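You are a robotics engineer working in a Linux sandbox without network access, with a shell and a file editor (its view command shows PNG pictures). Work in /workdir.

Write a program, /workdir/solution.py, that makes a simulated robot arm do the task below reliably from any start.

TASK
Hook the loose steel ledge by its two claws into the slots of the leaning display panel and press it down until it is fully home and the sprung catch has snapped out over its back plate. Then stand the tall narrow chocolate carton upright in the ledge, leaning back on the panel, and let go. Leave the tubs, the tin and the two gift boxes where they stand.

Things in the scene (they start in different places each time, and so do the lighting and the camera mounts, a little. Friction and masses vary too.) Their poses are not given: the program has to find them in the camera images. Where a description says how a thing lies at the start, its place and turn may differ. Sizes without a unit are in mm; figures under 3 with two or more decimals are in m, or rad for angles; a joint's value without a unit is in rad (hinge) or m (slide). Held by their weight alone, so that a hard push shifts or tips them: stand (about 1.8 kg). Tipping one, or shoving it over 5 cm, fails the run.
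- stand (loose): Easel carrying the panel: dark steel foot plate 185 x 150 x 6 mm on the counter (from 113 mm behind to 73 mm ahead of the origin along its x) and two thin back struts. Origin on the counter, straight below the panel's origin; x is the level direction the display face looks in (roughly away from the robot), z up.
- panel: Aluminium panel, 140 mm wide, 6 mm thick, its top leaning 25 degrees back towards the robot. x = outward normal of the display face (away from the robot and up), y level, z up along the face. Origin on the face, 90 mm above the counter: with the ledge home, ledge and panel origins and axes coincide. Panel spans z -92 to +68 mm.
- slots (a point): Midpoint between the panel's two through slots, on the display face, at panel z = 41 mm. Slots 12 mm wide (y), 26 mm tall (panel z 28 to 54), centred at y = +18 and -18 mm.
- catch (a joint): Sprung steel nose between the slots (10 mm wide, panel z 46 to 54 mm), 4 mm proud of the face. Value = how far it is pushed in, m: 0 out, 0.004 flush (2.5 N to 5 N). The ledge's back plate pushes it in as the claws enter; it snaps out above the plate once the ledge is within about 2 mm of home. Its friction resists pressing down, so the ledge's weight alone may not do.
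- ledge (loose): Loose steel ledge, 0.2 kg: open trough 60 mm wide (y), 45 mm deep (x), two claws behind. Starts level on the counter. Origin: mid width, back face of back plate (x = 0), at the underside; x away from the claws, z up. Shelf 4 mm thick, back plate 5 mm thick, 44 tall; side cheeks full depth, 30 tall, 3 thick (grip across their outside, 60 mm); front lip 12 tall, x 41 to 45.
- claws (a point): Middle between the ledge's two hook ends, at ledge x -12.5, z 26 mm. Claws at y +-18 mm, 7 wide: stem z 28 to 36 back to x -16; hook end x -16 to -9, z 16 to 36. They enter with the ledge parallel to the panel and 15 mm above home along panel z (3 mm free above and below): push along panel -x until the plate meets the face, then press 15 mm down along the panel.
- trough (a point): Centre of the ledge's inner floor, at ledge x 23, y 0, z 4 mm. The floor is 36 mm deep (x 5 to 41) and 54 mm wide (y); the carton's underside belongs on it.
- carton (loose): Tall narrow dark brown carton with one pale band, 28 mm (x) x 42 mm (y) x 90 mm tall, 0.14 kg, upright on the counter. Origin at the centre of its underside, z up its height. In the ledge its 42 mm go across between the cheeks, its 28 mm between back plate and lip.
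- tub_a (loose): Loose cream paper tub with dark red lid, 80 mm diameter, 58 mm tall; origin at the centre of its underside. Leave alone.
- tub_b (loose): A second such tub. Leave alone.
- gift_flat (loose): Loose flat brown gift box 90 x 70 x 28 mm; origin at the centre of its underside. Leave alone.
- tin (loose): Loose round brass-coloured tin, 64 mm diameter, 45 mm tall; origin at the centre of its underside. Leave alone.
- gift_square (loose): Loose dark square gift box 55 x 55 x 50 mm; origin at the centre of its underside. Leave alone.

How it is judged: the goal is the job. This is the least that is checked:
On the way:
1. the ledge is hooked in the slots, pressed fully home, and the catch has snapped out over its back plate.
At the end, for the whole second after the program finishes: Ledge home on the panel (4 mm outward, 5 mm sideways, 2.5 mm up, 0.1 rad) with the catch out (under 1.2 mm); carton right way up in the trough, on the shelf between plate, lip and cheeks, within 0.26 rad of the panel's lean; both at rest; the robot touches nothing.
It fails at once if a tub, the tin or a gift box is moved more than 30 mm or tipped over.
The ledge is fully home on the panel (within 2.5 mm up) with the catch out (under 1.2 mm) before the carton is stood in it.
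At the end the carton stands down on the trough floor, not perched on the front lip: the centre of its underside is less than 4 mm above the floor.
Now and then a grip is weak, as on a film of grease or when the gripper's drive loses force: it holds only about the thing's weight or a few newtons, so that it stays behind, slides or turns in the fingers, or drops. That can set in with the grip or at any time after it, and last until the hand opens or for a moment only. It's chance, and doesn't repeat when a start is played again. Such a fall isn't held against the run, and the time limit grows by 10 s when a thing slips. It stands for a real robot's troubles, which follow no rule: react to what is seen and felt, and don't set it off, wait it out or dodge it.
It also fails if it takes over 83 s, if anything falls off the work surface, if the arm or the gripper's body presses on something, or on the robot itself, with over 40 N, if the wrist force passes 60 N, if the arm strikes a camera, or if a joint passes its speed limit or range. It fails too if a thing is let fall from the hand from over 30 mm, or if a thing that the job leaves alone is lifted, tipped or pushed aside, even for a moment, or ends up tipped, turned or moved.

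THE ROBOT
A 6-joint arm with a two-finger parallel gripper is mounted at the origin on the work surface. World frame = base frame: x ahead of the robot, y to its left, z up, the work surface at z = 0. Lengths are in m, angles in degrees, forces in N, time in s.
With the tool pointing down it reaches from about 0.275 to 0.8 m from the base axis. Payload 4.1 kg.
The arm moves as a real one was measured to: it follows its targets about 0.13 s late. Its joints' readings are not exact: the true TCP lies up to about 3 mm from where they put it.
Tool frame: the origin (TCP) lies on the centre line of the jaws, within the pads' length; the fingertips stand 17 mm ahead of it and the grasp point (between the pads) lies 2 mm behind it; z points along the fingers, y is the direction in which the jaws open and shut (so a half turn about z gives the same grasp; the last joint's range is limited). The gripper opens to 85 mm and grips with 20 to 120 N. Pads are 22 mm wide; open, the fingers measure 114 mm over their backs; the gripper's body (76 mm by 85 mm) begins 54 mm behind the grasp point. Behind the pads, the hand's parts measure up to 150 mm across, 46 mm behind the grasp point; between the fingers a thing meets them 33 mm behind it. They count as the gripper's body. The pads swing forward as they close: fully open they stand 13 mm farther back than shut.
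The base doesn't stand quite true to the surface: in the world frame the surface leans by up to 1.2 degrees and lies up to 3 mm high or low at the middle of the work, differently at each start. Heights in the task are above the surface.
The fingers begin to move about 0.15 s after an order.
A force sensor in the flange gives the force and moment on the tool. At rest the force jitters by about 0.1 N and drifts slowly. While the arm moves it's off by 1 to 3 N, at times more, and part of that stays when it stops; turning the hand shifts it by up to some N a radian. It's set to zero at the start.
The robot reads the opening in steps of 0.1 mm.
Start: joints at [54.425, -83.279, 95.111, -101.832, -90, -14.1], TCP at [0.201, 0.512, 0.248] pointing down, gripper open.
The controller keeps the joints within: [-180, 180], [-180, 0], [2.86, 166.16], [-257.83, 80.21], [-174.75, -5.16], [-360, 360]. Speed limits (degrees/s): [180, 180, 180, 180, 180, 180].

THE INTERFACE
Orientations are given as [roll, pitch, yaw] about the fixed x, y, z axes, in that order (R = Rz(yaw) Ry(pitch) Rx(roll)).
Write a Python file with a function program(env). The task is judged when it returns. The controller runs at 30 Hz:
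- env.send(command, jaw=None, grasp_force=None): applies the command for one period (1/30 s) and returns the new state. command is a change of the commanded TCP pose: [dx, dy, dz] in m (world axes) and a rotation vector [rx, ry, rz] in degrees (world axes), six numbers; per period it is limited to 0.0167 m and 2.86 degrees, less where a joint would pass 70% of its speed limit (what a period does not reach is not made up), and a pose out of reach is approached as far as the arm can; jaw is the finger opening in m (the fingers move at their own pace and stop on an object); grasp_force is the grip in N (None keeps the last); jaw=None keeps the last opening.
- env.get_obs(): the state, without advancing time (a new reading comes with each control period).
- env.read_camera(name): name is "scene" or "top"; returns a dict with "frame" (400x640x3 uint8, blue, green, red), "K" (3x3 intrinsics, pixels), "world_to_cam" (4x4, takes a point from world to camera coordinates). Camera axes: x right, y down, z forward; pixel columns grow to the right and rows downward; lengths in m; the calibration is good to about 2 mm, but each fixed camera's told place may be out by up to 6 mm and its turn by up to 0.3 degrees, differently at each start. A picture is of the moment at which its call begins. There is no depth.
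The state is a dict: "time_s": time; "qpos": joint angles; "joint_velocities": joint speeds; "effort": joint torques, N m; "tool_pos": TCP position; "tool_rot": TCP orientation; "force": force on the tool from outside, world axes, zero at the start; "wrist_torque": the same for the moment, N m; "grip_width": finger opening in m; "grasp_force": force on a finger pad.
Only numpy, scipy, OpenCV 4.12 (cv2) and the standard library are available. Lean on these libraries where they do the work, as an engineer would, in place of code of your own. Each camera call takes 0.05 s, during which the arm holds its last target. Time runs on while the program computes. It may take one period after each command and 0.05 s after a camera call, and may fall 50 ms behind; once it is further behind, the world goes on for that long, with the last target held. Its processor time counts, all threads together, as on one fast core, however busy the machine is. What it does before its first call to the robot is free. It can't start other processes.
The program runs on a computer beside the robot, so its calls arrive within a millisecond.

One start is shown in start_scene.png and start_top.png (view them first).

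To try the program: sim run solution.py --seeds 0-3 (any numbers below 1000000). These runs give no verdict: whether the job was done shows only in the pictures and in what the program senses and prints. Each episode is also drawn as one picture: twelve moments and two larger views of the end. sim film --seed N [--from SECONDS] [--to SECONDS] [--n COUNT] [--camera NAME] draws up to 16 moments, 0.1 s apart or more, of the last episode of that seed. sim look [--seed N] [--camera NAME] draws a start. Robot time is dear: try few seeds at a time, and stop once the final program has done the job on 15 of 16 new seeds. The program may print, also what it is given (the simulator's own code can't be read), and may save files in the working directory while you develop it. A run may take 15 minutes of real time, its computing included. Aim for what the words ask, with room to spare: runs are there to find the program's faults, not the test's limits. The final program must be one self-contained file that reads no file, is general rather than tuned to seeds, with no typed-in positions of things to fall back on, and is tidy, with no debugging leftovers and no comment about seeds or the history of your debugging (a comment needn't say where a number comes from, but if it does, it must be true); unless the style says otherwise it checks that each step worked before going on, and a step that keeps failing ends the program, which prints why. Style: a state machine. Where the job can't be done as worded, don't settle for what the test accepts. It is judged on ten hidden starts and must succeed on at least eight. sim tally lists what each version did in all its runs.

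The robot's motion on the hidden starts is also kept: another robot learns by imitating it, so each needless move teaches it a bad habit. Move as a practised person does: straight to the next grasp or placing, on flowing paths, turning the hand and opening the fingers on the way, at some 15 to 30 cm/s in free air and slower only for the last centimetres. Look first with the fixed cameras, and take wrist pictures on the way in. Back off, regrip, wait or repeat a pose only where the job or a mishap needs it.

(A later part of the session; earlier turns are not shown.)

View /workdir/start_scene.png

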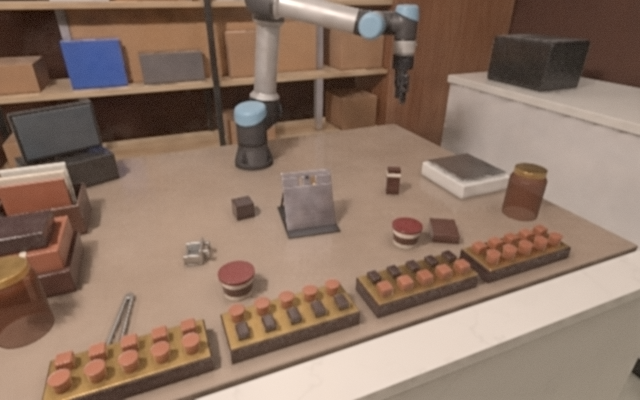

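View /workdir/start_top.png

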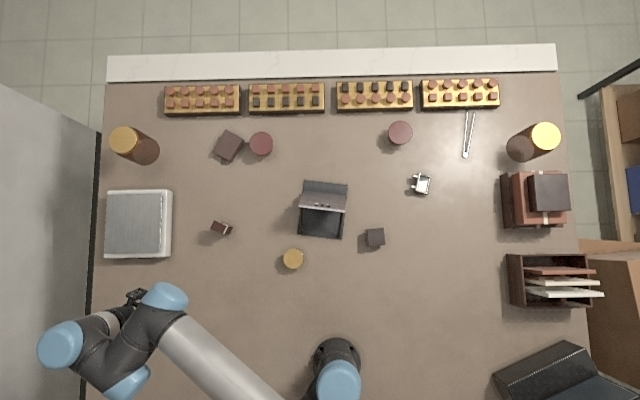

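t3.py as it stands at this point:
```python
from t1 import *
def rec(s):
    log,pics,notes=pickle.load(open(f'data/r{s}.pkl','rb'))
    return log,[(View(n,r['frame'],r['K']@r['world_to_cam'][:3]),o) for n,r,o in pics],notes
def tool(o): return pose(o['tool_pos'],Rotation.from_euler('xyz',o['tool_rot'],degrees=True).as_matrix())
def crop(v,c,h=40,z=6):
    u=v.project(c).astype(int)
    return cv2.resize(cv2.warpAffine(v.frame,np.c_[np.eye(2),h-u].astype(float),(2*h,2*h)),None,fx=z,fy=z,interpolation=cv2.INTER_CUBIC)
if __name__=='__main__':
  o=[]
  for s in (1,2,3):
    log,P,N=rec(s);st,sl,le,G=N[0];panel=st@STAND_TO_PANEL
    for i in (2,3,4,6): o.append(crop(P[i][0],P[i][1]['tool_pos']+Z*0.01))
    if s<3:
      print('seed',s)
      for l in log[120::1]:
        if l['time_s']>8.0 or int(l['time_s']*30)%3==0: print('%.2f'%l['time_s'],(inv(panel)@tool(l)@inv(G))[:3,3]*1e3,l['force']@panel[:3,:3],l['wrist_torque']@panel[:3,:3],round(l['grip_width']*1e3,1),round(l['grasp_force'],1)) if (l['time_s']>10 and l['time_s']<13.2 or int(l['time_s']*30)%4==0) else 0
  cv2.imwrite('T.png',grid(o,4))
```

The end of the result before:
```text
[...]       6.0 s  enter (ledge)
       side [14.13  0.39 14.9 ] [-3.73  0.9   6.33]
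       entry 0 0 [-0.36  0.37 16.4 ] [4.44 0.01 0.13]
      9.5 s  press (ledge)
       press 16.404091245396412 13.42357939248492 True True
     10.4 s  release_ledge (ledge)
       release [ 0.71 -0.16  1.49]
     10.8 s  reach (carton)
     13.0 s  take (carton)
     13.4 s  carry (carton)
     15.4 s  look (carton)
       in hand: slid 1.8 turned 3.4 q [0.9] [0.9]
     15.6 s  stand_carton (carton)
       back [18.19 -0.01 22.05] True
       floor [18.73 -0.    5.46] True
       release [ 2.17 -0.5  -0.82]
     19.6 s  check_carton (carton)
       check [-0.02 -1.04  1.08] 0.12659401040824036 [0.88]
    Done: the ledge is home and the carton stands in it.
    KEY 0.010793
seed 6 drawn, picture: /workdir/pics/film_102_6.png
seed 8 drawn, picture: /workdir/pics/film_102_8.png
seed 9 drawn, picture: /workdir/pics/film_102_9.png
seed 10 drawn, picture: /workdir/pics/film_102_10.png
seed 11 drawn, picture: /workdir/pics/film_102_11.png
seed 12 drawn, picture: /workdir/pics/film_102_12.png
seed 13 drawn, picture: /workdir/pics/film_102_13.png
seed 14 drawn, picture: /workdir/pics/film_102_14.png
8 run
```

```bash
cd /workdir; cat t1.py; cat > t14.py <<'E'
from t3 import *
o=[]
log,P,N=rec(11)
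print([(v.name,round(ob['time_s'],1)) for v,ob in P])
o.append(crop(P[0][0],np.array([.35,.27,0]),30,8))
for i in (2,3,4,8): o.append(crop(P[i][0],P[i][1]['tool_pos']-Z*0.02,40,6))
log,P,N=rec(10)
print([(v.name,round(ob['time_s'],1)) for v,ob in P])
for i in (2,3,4,5,6,7): o.append(crop(P[i][0],P[i][1]['tool_pos']-Z*0.03,48,5))
cv2.imwrite('T.png',grid(o,4))
E
python3 t14.py; grep -A48 "^seed 10" last.txt
```

View /workdir/T.png

```text
import os
os.environ['OPENBLAS_NUM_THREADS']='1'
exec(open('p0_head.py').read()+open('p1_vision.py').read())
import pickle,time,sys
np.set_printoptions(precision=2,suppress=True,linewidth=200)
def load(s):
    d=pickle.load(open(f'data/s{s}.pkl','rb'))
    return [View(n,d[n][0]['frame'],d[n][0]['K']@d[n][0]['world_to_cam'][:3]) for n in ('top','scene')]
def overlay(view,bodies,slack=(0,0),half=24,zoom=6,c=None):
    sh,pl=bodies[0]
    if c is None:c=apply(pl,sh.centre)
    w=Window(view,c[None],margin=half,rays=zoom); 
    lab,_=w.labels(bodies,slack)
    im=cv2.warpAffine(view.frame,np.c_[np.eye(2),-w.corner].astype(float),(2*half+2,2*half+2))
    im=cv2.resize(im,None,fx=zoom,fy=zoom,interpolation=cv2.INTER_CUBIC)
    e=(lab!=np.roll(lab,1,0))|(lab!=np.roll(lab,1,1))
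    im[e]=im[e]*0.5+np.array([0,127,0])
    return im
def grid(L,n):
    L=L+[L[0]*0]*(-len(L)%n)
    return np.vstack([np.hstack(L[i:i+n]) for i in range(0,len(L),n)])
def yaw(p): return np.degrees(np.arctan2(p[1,0],p[0,0]))
def clear(top,stand,ks):
    g,r,d=cues(top);tubs=[p for p in spots(top,np.clip(r-0.1,0,1),10,0.058)[:2]]
    b=top.frame.astype(np.float32);ye=np.clip((b[...,1]-b[...,0])/100-0.3,0,1);tin=[p for p in spots(top,ye,8,0.045) if p[0]<0.5][:1]
    out=[]
    for k,G,w in zip(ks,(pose((.023,0,.022),turn(Y,12)@turn(X,180)),pose((0,0,.072),turn(X,180))),(.082,.066)):
        if not k: continue
        H=hand_shape(w);rs=np.random.RandomState(0);pts=[]
        for bx in H.boxes: pts.append(apply(bx.frame,bx.low+(bx.high-bx.low)*np.round(rs.rand(200,3)*4)/4))
        P=apply(k.place@G,np.vstack(pts))
        cyl=lambda c,R,h:np.hypot(np.maximum(np.hypot(*(P[:,:2]-c[:2]).T)-R,0),np.maximum(P[:,2]-h,0)).min()
        q=apply(inv(stand@STAND_TO_PANEL),P);ds=norm(q-np.clip(q,[-.006,-.07,-.092],[0,.07,.068]),axis=1).min()
        out+=[min([cyl(c,.04,.058) for c in tubs]+[1]),min([cyl(c,.032,.045) for c in tin]+[1]),ds]
    return (np.array(out)*1e3).astype(int)
if __name__=='__main__':
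  oL=[];oC=[];oS=[]
  a,b=map(int,sys.argv[1:3])
  for s in range(a,b):
    t=time.process_time()
    V=load(s)
    f=find_stand(*V);t1=time.process_time()
    V=[v.corrected(o,0.7) for v,o in zip(V,f.slack)]
    R=[]
    for th in (STEEL_LEDGE,CHOCOLATE_CARTON):
        t=time.process_time()
        k=find_thing(*V,th,th.rests[:1],f.place);R.append((k,time.process_time()-t))
    print(s,'S',f.place[:3,3]*1e3,round(yaw(f.place),1),f.quality,*[f'| {k.place[:3,3]*1e3} {yaw(k.place):.0f} {k.quality} {abs(k.slack).max():.1f} {dt:.2f}s' if k else '| NONE' for k,dt in R],clear(V[0],f.place,[k for k,_ in R]))
    for (k,_),o,sh in zip(R,(oL,oC),(LEDGE,CARTON)):
        if k:o+=[overlay(v,[(sh,k.place)],of,19,5) for v,of in zip(V,[*k.slack,(0,0)])]
  for n,o in(('L',oL),('C',oC)):cv2.imwrite(n+'.png',grid(o,10))
[('top', 0.0), ('scene', 0.1), ('scene', 5.2), ('scene', 14.5), ('scene', 18.7), ('scene', 23.2), ('top', 25.6), ('scene', 25.7), ('scene', 31.1), ('scene', 41.0), ('scene', 50.7), ('scene', 55.3), ('top', 57.7), ('scene', 57.8)]
[('top', 0.0), ('scene', 0.1), ('scene', 7.2), ('scene', 11.8), ('scene', 15.3), ('scene', 24.6), ('scene', 28.8), ('scene', 30.8), ('scene', 33.3), ('scene', 36.9), ('scene', 42.5), ('scene', 46.6), ('scene', 51.0), ('scene', 53.0), ('scene', 55.6), ('scene', 59.2), ('scene', 64.8)]
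seed 10: ran (70.05 s, 0.5 s of it while the program computed)
  peaks (forces smoothed over 0.04 s; joint_speed as a share of its limit): {'wrist_N': 14.44, 'joint_speed': 0.31}
  printed:
      0.0 s  survey (ledge)
      0.1 s  reach (ledge)
      4.5 s  take (ledge)
      4.9 s  carry (ledge)
      7.0 s  look (ledge)
       hand [[0.17 0.13]] [0.72] raw [[0.91 0.2 ]]
    the ledge needs a fresh grip
      7.2 s  take_back (ledge)
      9.2 s  set_down (ledge)
     11.8 s  glance (ledge)
       glance [ 0.71  0.42 -0.  ] [ 0.    0.   -0.34] [0.69]
     11.8 s  reach (ledge)
     12.7 s  take (ledge)
     13.1 s  carry (ledge)
     15.2 s  look (ledge)
       hand [[0.08 0.13]] [0.74] raw [[0.99 0.33]]
       in hand: slid -0.1 turned 5.5 q [0.56] [0.66]
       stand moved [-0.88 -0.58  0.28] [0.88 0.75] [-0.17 -0.13 -0.   -0.  ]
     15.3 s  enter (ledge)
       entry 0 0 [-4.22  0.12 14.96] [ 4.    0.15 -1.79]
     18.6 s  press (ledge)
       press 14.95761025459312 15.270019285595286 True True
     19.6 s  release_ledge (ledge)
       release [1.06 0.12 0.59]
     20.1 s  reach (carton)
     22.1 s  take (carton)
     22.6 s  carry (carton)
     24.5 s  look (carton)
       in hand: slid -1.0 turned 10.9 q [0.83] [0.85]
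     24.6 s  stand_carton (carton)
       back [16.23 -0.05 22.08] True
       floor [16.8  -0.    4.64] True
       release [1.75 0.08 0.52]
     28.8 s  check_carton (carton)
       check [-0.01  2.86 12.93] 1.6708681596858266 [0.73]
    the carton is perched
     29.9 s  back_out (carton)
     30.7 s  look (carton)
       in hand: slid -0.9 turned 13.6 q [0.58] [0.57]
     30.8 s  stand_carton (carton)
       back [31.82  0.01 21.99] True
       floor [32.38 -0.01 16.57] True
    the carton has stopped short of the floor
     32.5 s  back_out (carton)
     33.2 s  look (carton)
    the carton needs a fresh grip
--
seed 10 drawn, picture: /workdir/pics/film_102_10.png
seed 11 drawn, picture: /workdir/pics/film_102_11.png
seed 12 drawn, picture: /workdir/pics/film_102_12.png
seed 13 drawn, picture: /workdir/pics/film_102_13.png
seed 14 drawn, picture: /workdir/pics/film_102_14.png
8 run
```

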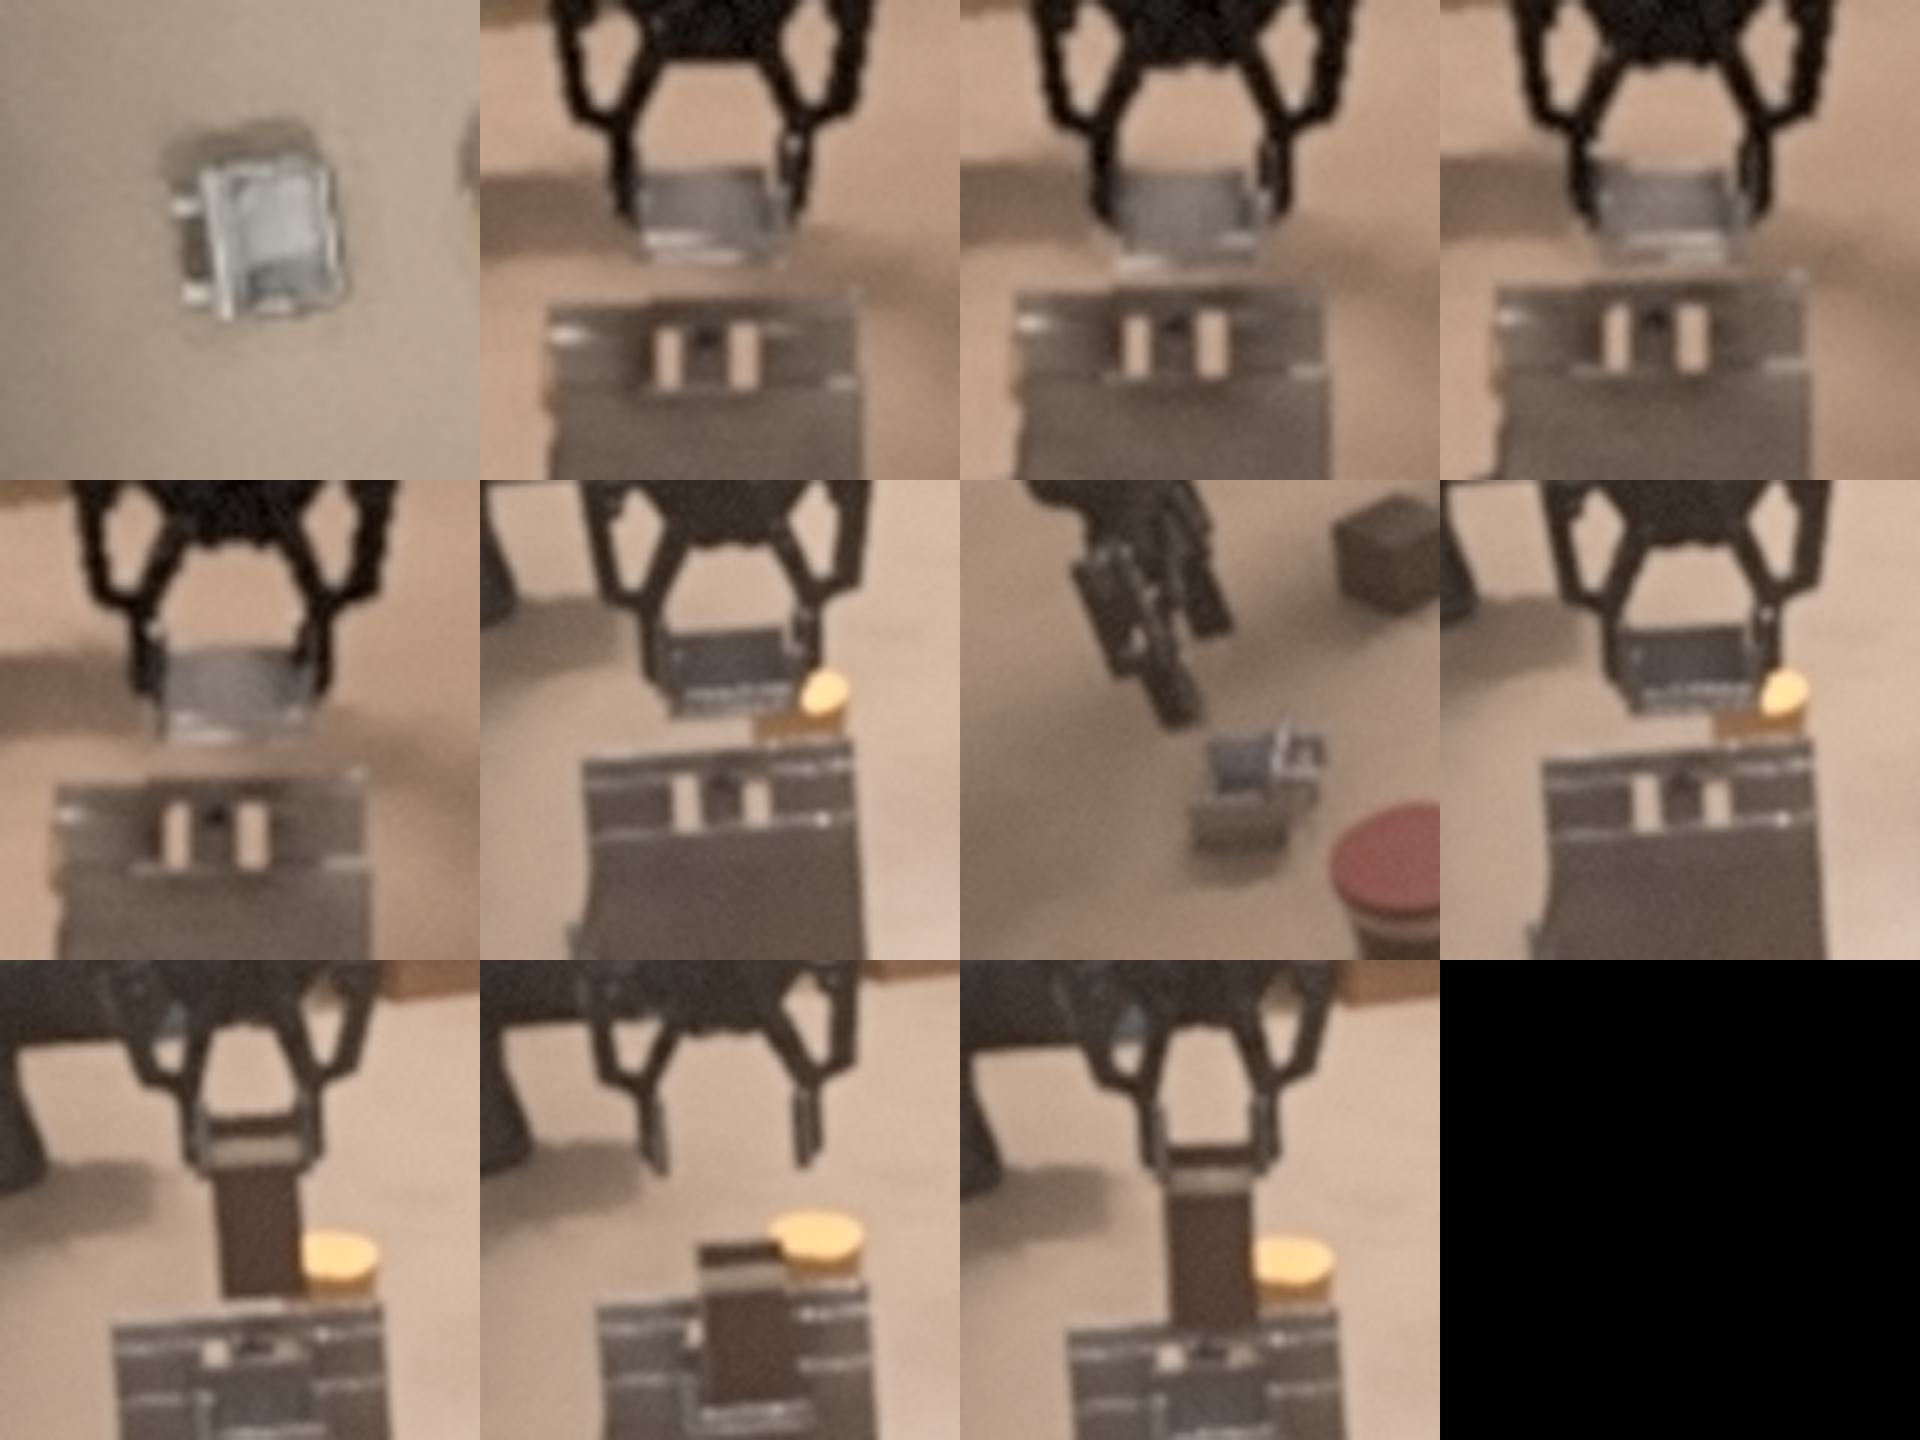

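```bash
cd /workdir; cat > t14.py <<'E'
from t3 import *
o=[]
log,P,N=rec(11)
f=find_stand(P[0][0],P[1][0]);print(f.place[:3,3],yaw(f.place),f.slack,f.quality)
V=[P[i][0].corrected(f.slack[i],0.7) for i in (0,1)]
k=find_thing(*V,STEEL_LEDGE,STEEL_LEDGE.rests[:1],f.place);print(k.place[:3,3],yaw(k.place),k.quality)
pick=[l for l in log if l['time_s']<3.0][-1];G=inv(k.place)@tool(pick);print(G, pick['grip_width'])
o.append(overlay(V[0],[(LEDGE,k.place)],half=39,zoom=8))
o.append(overlay(V[0],[(STAND,f.place)],half=63,zoom=5))
o.append(overlay(V[1],[(STAND,f.place)],half=63,zoom=5))
v,ob=P[2];v=v.corrected((-2.54,0.04),1)
o.append(overlay(v,[(LEDGE,tool(ob)@inv(G)),(hand_shape(ob['grip_width']+MM),tool(ob)),(STAND,f.place)],half=39,zoom=8))
o.append(crop(v,apply(tool(ob)@inv(G),LEDGE.centre),40,8))
o.append(crop(V[1],apply(f.place,STAND.centre),64,5))
cv2.imwrite('T.png',grid([a[:640,:640] for a in o],3))
E
python3 t14.py; sim film --seed 11 --from 5 --to 8 --n 8
```

View /workdir/T.png

```text
[ 0.58  0.09 -0.  ] -16.081443201144303 [[-0.57  0.3 ]
 [-0.36  0.91]] [0.84 0.68]
[ 0.35  0.28 -0.  ] -80.64894974024631 [0.56]
[[-0.98  0.   -0.21  0.02]
 [-0.    1.    0.    0.  ]
 [ 0.21  0.   -0.98  0.02]
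 [ 0.    0.    0.    1.  ]] 0.05846
picture: /workdir/pics/part_2_11.png
```

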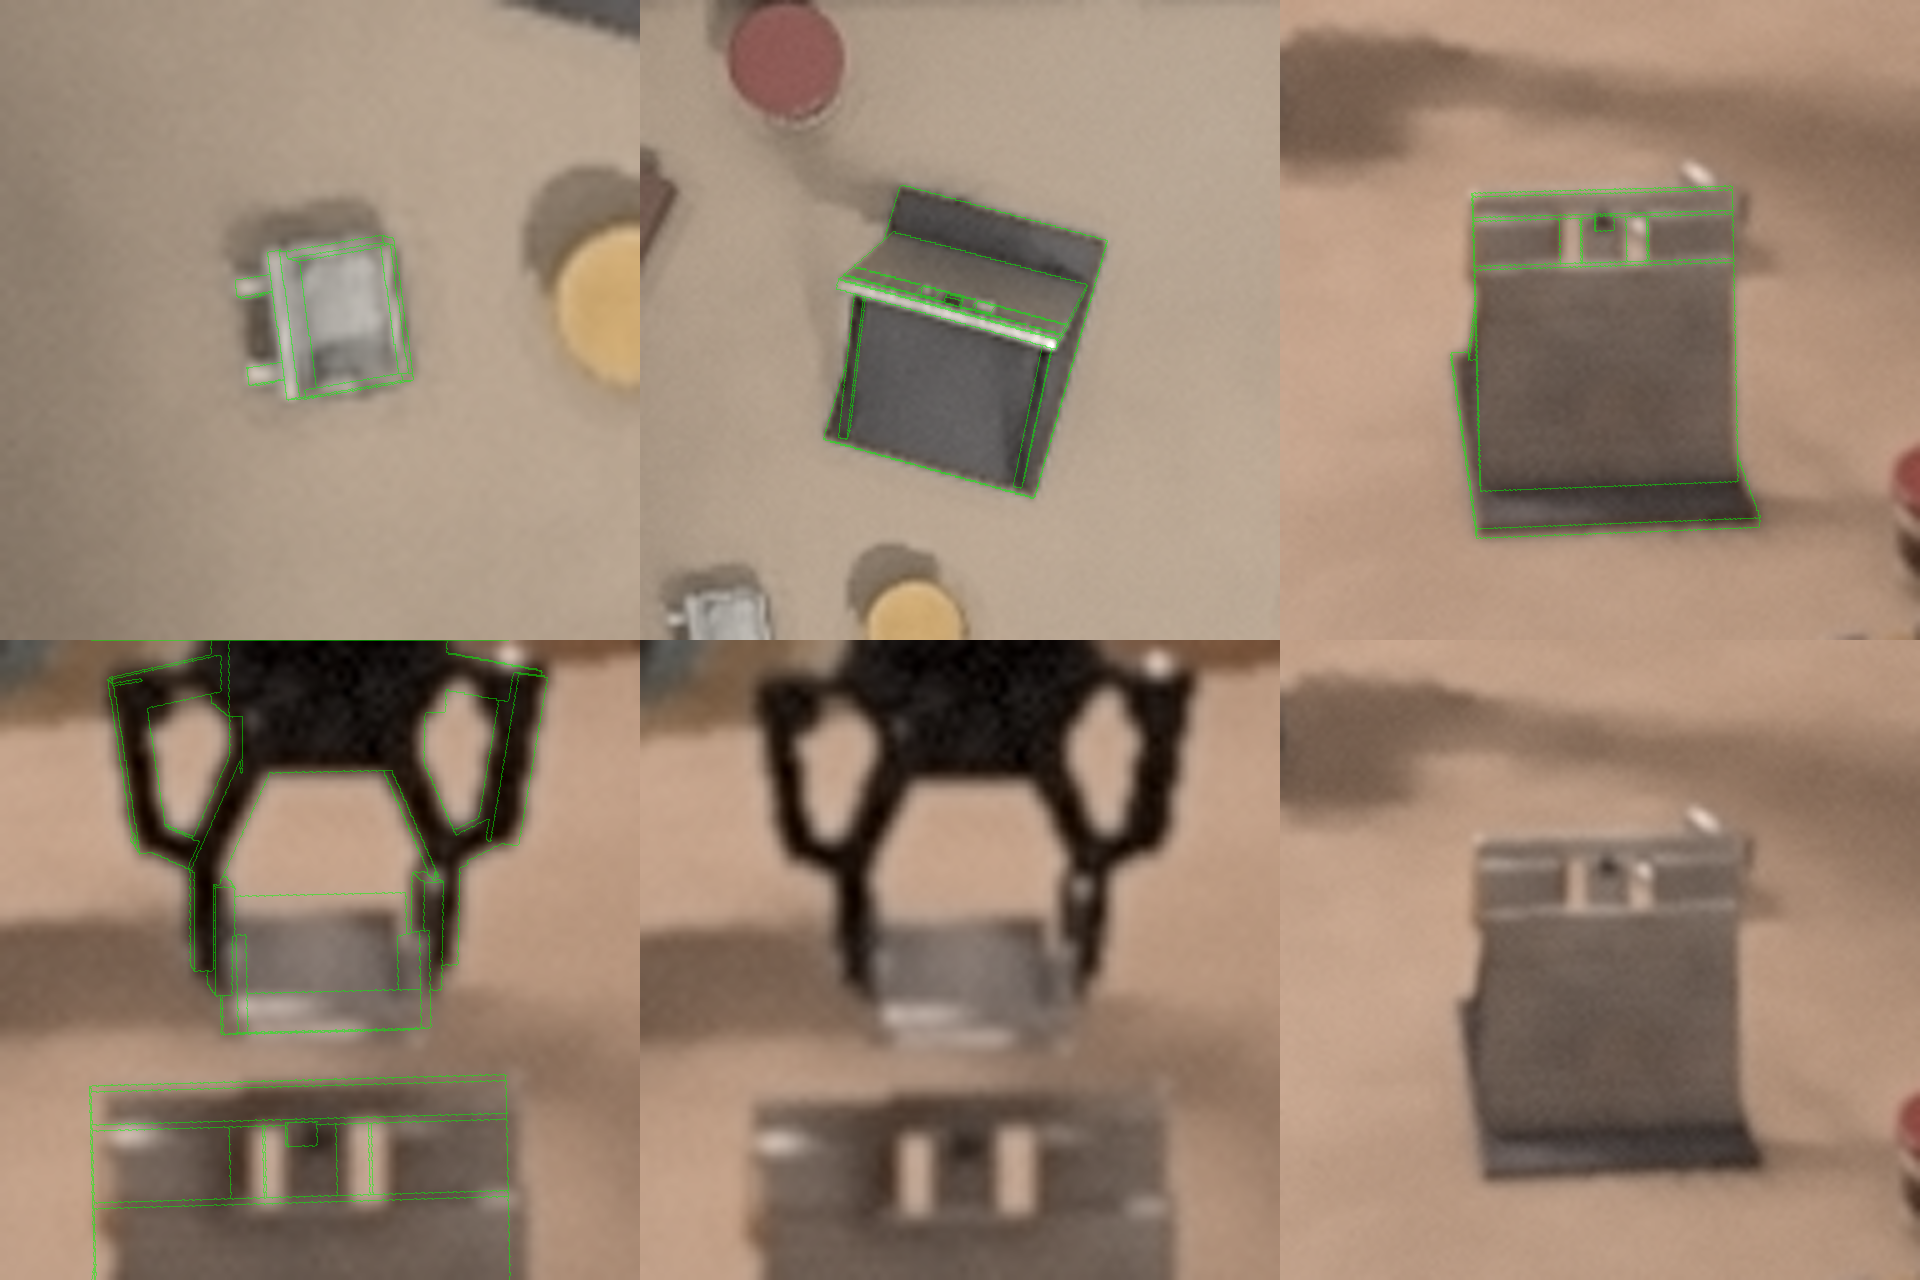

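```bash
cd /workdir; ls -lt data/r*.pkl | head -40; cat > t15.py <<'E'
from t3 import *
import glob
def scan(view,shape,places,others):
    w=Window(view,np.vstack([apply(p,shape.corners) for p in places]),margin=3,rays=3)
    pic=w.observed().reshape(-1,3);out=[]
    for p in places:
        lab,first=w.labels([(shape,p),*others]);L=w.layers(lab,first[-1]).reshape(len(pic),-1)
        c=np.linalg.solve(L.T@L+RIDGE*np.eye(L.shape[1]),L.T@pic)
        out.append(((pic-L@c)**2).sum(1))
    return np.array(out)
o=[]
for s in sys.argv[1:]:
    log,P,N=rec(s)
    f=find_stand(P[0][0],P[1][0])
    V=[P[i][0].corrected(f.slack[i],0.7) for i in (0,1)]
    k=find_thing(*V,STEEL_LEDGE,STEEL_LEDGE.rests[:1],f.place)
    pick=[l for l in log if l['grasp_force']>30][0];G=inv(k.place)@tool(pick)
    v,ob=P[2];v=v.corrected(f.slack[1],3.0);T=tool(ob);H=(hand_shape(ob['grip_width']+MM),T);e=T@inv(G)
    h=refine([v],H[0],T,np.eye(3)*1e-5,(),others=[(LEDGE,e)],rounds=5,rays=2);v=v.corrected(h.slack[0],0.02)
    zs=np.arange(-12,12.1,1.5)
    t=time.process_time();E=scan(v,LEDGE,[e@shift(z=z) for z in zs],[H]);t=time.process_time()-t
    a=E.sum(1);b=np.log(E+np.median(E)+10).sum(1)
    fit=refine([v],LEDGE,e,e[:3,:3]@np.diag([1,.05,4])*MM,(),others=[H],leap=3,rounds=6)
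    print(s,'old %.1f'%((inv(e)@fit.place)[2,3]*1e3),'L2',zs[a.argmin()],'rob',zs[b.argmin()],'%.3f'%t,'w %.1f'%(ob['grip_width']*1e3),ob['grasp_force'],'\n  ',a/a.min(),'\n  ',(b-b.min()).astype(int))
    o.append(overlay(v,[(LEDGE,e@shift(z=zs[b.argmin()]))],half=22,zoom=7,c=apply(e,LEDGE.centre)))
cv2.imwrite('T.png',grid(o,6))
E
python3 t15.py $(ls data/r*.pkl | sed 's/data.r//;s/.pkl//' | sort -n)
```

View /workdir/T.png

```text
-rw-r--r-- 1 agent agent 11780552 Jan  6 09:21 data/r11.pkl
-rw-r--r-- 1 agent agent 14268744 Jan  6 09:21 data/r10.pkl
-rw-r--r-- 1 agent agent  4180102 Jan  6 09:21 data/r14.pkl
-rw-r--r-- 1 agent agent  4201422 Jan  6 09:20 data/r13.pkl
-rw-r--r-- 1 agent agent  4204974 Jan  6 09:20 data/r12.pkl
-rw-r--r-- 1 agent agent  5875276 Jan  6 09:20 data/r6.pkl
-rw-r--r-- 1 agent agent  4200230 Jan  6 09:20 data/r9.pkl
-rw-r--r-- 1 agent agent  4180102 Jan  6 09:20 data/r8.pkl
-rw-r--r-- 1 agent agent  5802459 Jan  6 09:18 data/r60.pkl
-rw-r--r-- 1 agent agent  5742658 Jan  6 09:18 data/r4.pkl
-rw-r--r-- 1 agent agent  4194910 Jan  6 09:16 data/r1.pkl
-rw-r--r-- 1 agent agent  4149309 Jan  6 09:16 data/r53.pkl
-rw-r--r-- 1 agent agent  4228042 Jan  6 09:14 data/r47.pkl
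-rw-r--r-- 1 agent agent  4191450 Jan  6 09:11 data/r44.pkl
-rw-r--r-- 1 agent agent  7318664 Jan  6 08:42 data/r7.pkl
-rw-r--r-- 1 agent agent  7322216 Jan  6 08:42 data/r5.pkl
-rw-r--r-- 1 agent agent  7323400 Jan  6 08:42 data/r0.pkl
-rw-r--r-- 1 agent agent  7356552 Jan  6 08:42 data/r3.pkl
-rw-r--r-- 1 agent agent  7342344 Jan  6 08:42 data/r2.pkl
0 old -8.0 L2 -6.0 rob -6.0 0.029 w 58.6 65.37264704704285 
   [1.23 1.18 1.06 1.05 1.   1.07 1.12 1.18 1.18 1.19 1.19 1.23 1.28 1.33 1.35 1.35 1.34] 
   [ 75  55  17   5   0  33  76 122 139 152 151 163 184 210 216 213 207]
1 old 2.0 L2 3.0 rob 3.0 0.034 w 58.8 75.70312857627869 
   [1.27 1.29 1.32 1.33 1.32 1.28 1.2  1.12 1.07 1.03 1.   1.   1.07 1.16 1.24 1.31 1.37] 
   [360 381 417 438 411 341 235 126  55  16   0  27 107 217 307 384 455]
2 old -7.1 L2 -7.5 rob -6.0 0.030 w 58.6 68.18376302719116 
   [1.14 1.07 1.02 1.   1.   1.03 1.07 1.11 1.15 1.18 1.23 1.29 1.33 1.34 1.34 1.33 1.33] 
   [ 56  35  12   0   0  19  31  40  43  49  55  72  85  99 117 128 135]
3 old 1.3 L2 -4.5 rob -4.5 0.035 w 58.8 68.02553415298462 
   [1.09 1.08 1.06 1.04 1.01 1.   1.01 1.03 1.06 1.09 1.11 1.13 1.15 1.17 1.18 1.19 1.2 ] 
   [139 129 107  68  26   0  13  48  95 129 158 176 201 224 242 249 252]
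4 old 0.6 L2 1.5 rob 0.0 0.024 w 58.6 76.53040409088135 
   [1.55 1.55 1.54 1.53 1.51 1.44 1.31 1.14 1.01 1.   1.1  1.27 1.41 1.51 1.54 1.54 1.5 ] 
   [304 305 304 293 271 238 186  95   0  29  86 151 226 286 310 310 285]
5 old 10.5 L2 -7.5 rob -9.0 0.025 w 58.9 65.82117319107056 
   [1.05 1.02 1.   1.   1.03 1.08 1.14 1.18 1.18 1.27 1.23 1.31 1.33 1.36 1.39 1.39 1.39] 
   [ 50  24   0   3  35  70 116 152 165 213 211 244 256 277 293 296 301]
6 old 4.8 L2 4.5 rob 4.5 0.025 w 59.3 33.88312518596649 
   [1.21 1.22 1.21 1.21 1.21 1.2  1.19 1.15 1.11 1.06 1.02 1.   1.02 1.07 1.14 1.19 1.21] 
   [146 149 148 145 147 147 137 119  84  41  11   0  12  51  98 128 131]
7 old -1.7 L2 -1.5 rob -1.5 0.031 w 58.6 65.97805738449097 
   [1.22 1.19 1.17 1.14 1.1  1.04 1.   1.   1.04 1.1  1.16 1.19 1.23 1.25 1.29 1.32 1.35] 
   [178 143 138 125 101  53   3   0  55 117 173 204 236 250 274 296 310]
8 old 4.1 L2 4.5 rob 4.5 0.031 w 58.8 76.32501125335693 
   [1.29 1.22 1.17 1.18 1.23 1.3  1.32 1.29 1.21 1.1  1.01 1.   1.05 1.14 1.23 1.29 1.32] 
   [243 189 129 136 190 237 253 228 174 103  28   0  53 122 182 219 235]
9 old -6.1 L2 -6.0 rob -1.5 0.030 w 58.3 77.1201465021295 
   [1.11 1.09 1.04 1.01 1.   1.01 1.02 1.02 1.03 1.04 1.06 1.08 1.1  1.11 1.11 1.1  1.11] 
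   [157 105  71  34  12   9   2   0   9  38  80 111 135 147 143 143 162]
10 old -1.9 L2 -1.5 rob -1.5 0.028 w 59.6 15.13938993215561 
   [1.4  1.42 1.39 1.33 1.23 1.12 1.03 1.   1.05 1.16 1.26 1.35 1.4  1.42 1.43 1.44 1.43] 
   [293 304 283 234 171  98  17   0  68 148 213 272 309 323 328 330 327]
11 old 4.6 L2 -4.5 rob -6.0 0.025 w 58.3 75.02430081367493 
   [1.17 1.15 1.11 1.05 1.01 1.   1.02 1.04 1.07 1.11 1.13 1.14 1.13 1.13 1.12 1.13 1.13] 
   [159 139  93  30   0   6  44  70  96 113 121 121 127 131 132 146 151]
12 old 5.6 L2 6.0 rob 6.0 0.023 w 58.8 76.6147666691677 
   [1.21 1.21 1.17 1.13 1.14 1.18 1.22 1.21 1.18 1.12 1.06 1.01 1.   1.04 1.1  1.16 1.2 ] 
   [210 198 157 123 130 170 205 207 190 142  72   8   0  57 117 167 198]
13 old -1.7 L2 -1.5 rob -1.5 0.027 w 58.5 77.16294765472412 
   [1.31 1.36 1.37 1.33 1.25 1.15 1.05 1.   1.   1.05 1.12 1.18 1.24 1.27 1.3  1.33 1.33] 
   [230 259 276 257 200 112  26   0  30  87 162 218 247 258 269 282 285]
14 old 3.9 L2 3.0 rob 4.5 0.025 w 58.6 77.06807971000671 
   [1.15 1.14 1.15 1.16 1.15 1.14 1.11 1.05 1.04 1.   1.   1.01 1.04 1.08 1.12 1.15 1.17] 
   [146 136 145 147 134 117  91  50  38   9   1   0  25  60  97 125 136]
44 old 6.8 L2 7.5 rob 6.0 0.028 w 58.8 77.65283346176147 
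   [1.45 1.39 1.32 1.29 1.33 1.39 1.47 1.49 1.49 1.41 1.26 1.14 1.01 1.   1.08 1.22 1.41] 
   [281 247 204 198 230 261 297 307 298 244 160  76   0   8  79 161 246]
47 old 4.0 L2 4.5 rob 3.0 0.024 w 58.6 77.5930666923523 
   [1.35 1.34 1.34 1.35 1.36 1.36 1.34 1.27 1.18 1.08 1.01 1.   1.05 1.14 1.2  1.23 1.19] 
   [103  93  88 101 111 114 101  73  41  17   0   6  34  62  77  91 106]
53 old -0.5 L2 0.0 rob 0.0 0.025 w 58.5 76.49043917655945 
   [1.38 1.37 1.37 1.34 1.29 1.2  1.09 1.   1.   1.06 1.17 1.28 1.36 1.41 1.44 1.46 1.48] 
   [224 225 234 230 212 161  87   5   0  61 134 198 246 277 296 305 309]
60 old 0.5 L2 1.5 rob 0.0 0.028 w 58.5 78.02737712860107 
   [1.26 1.26 1.25 1.22 1.19 1.15 1.11 1.06 1.   1.   1.07 1.15 1.21 1.24 1.25 1.26 1.27] 
   [432 410 378 365 336 290 227 121   0  19 165 268 336 369 383 403 417]
```

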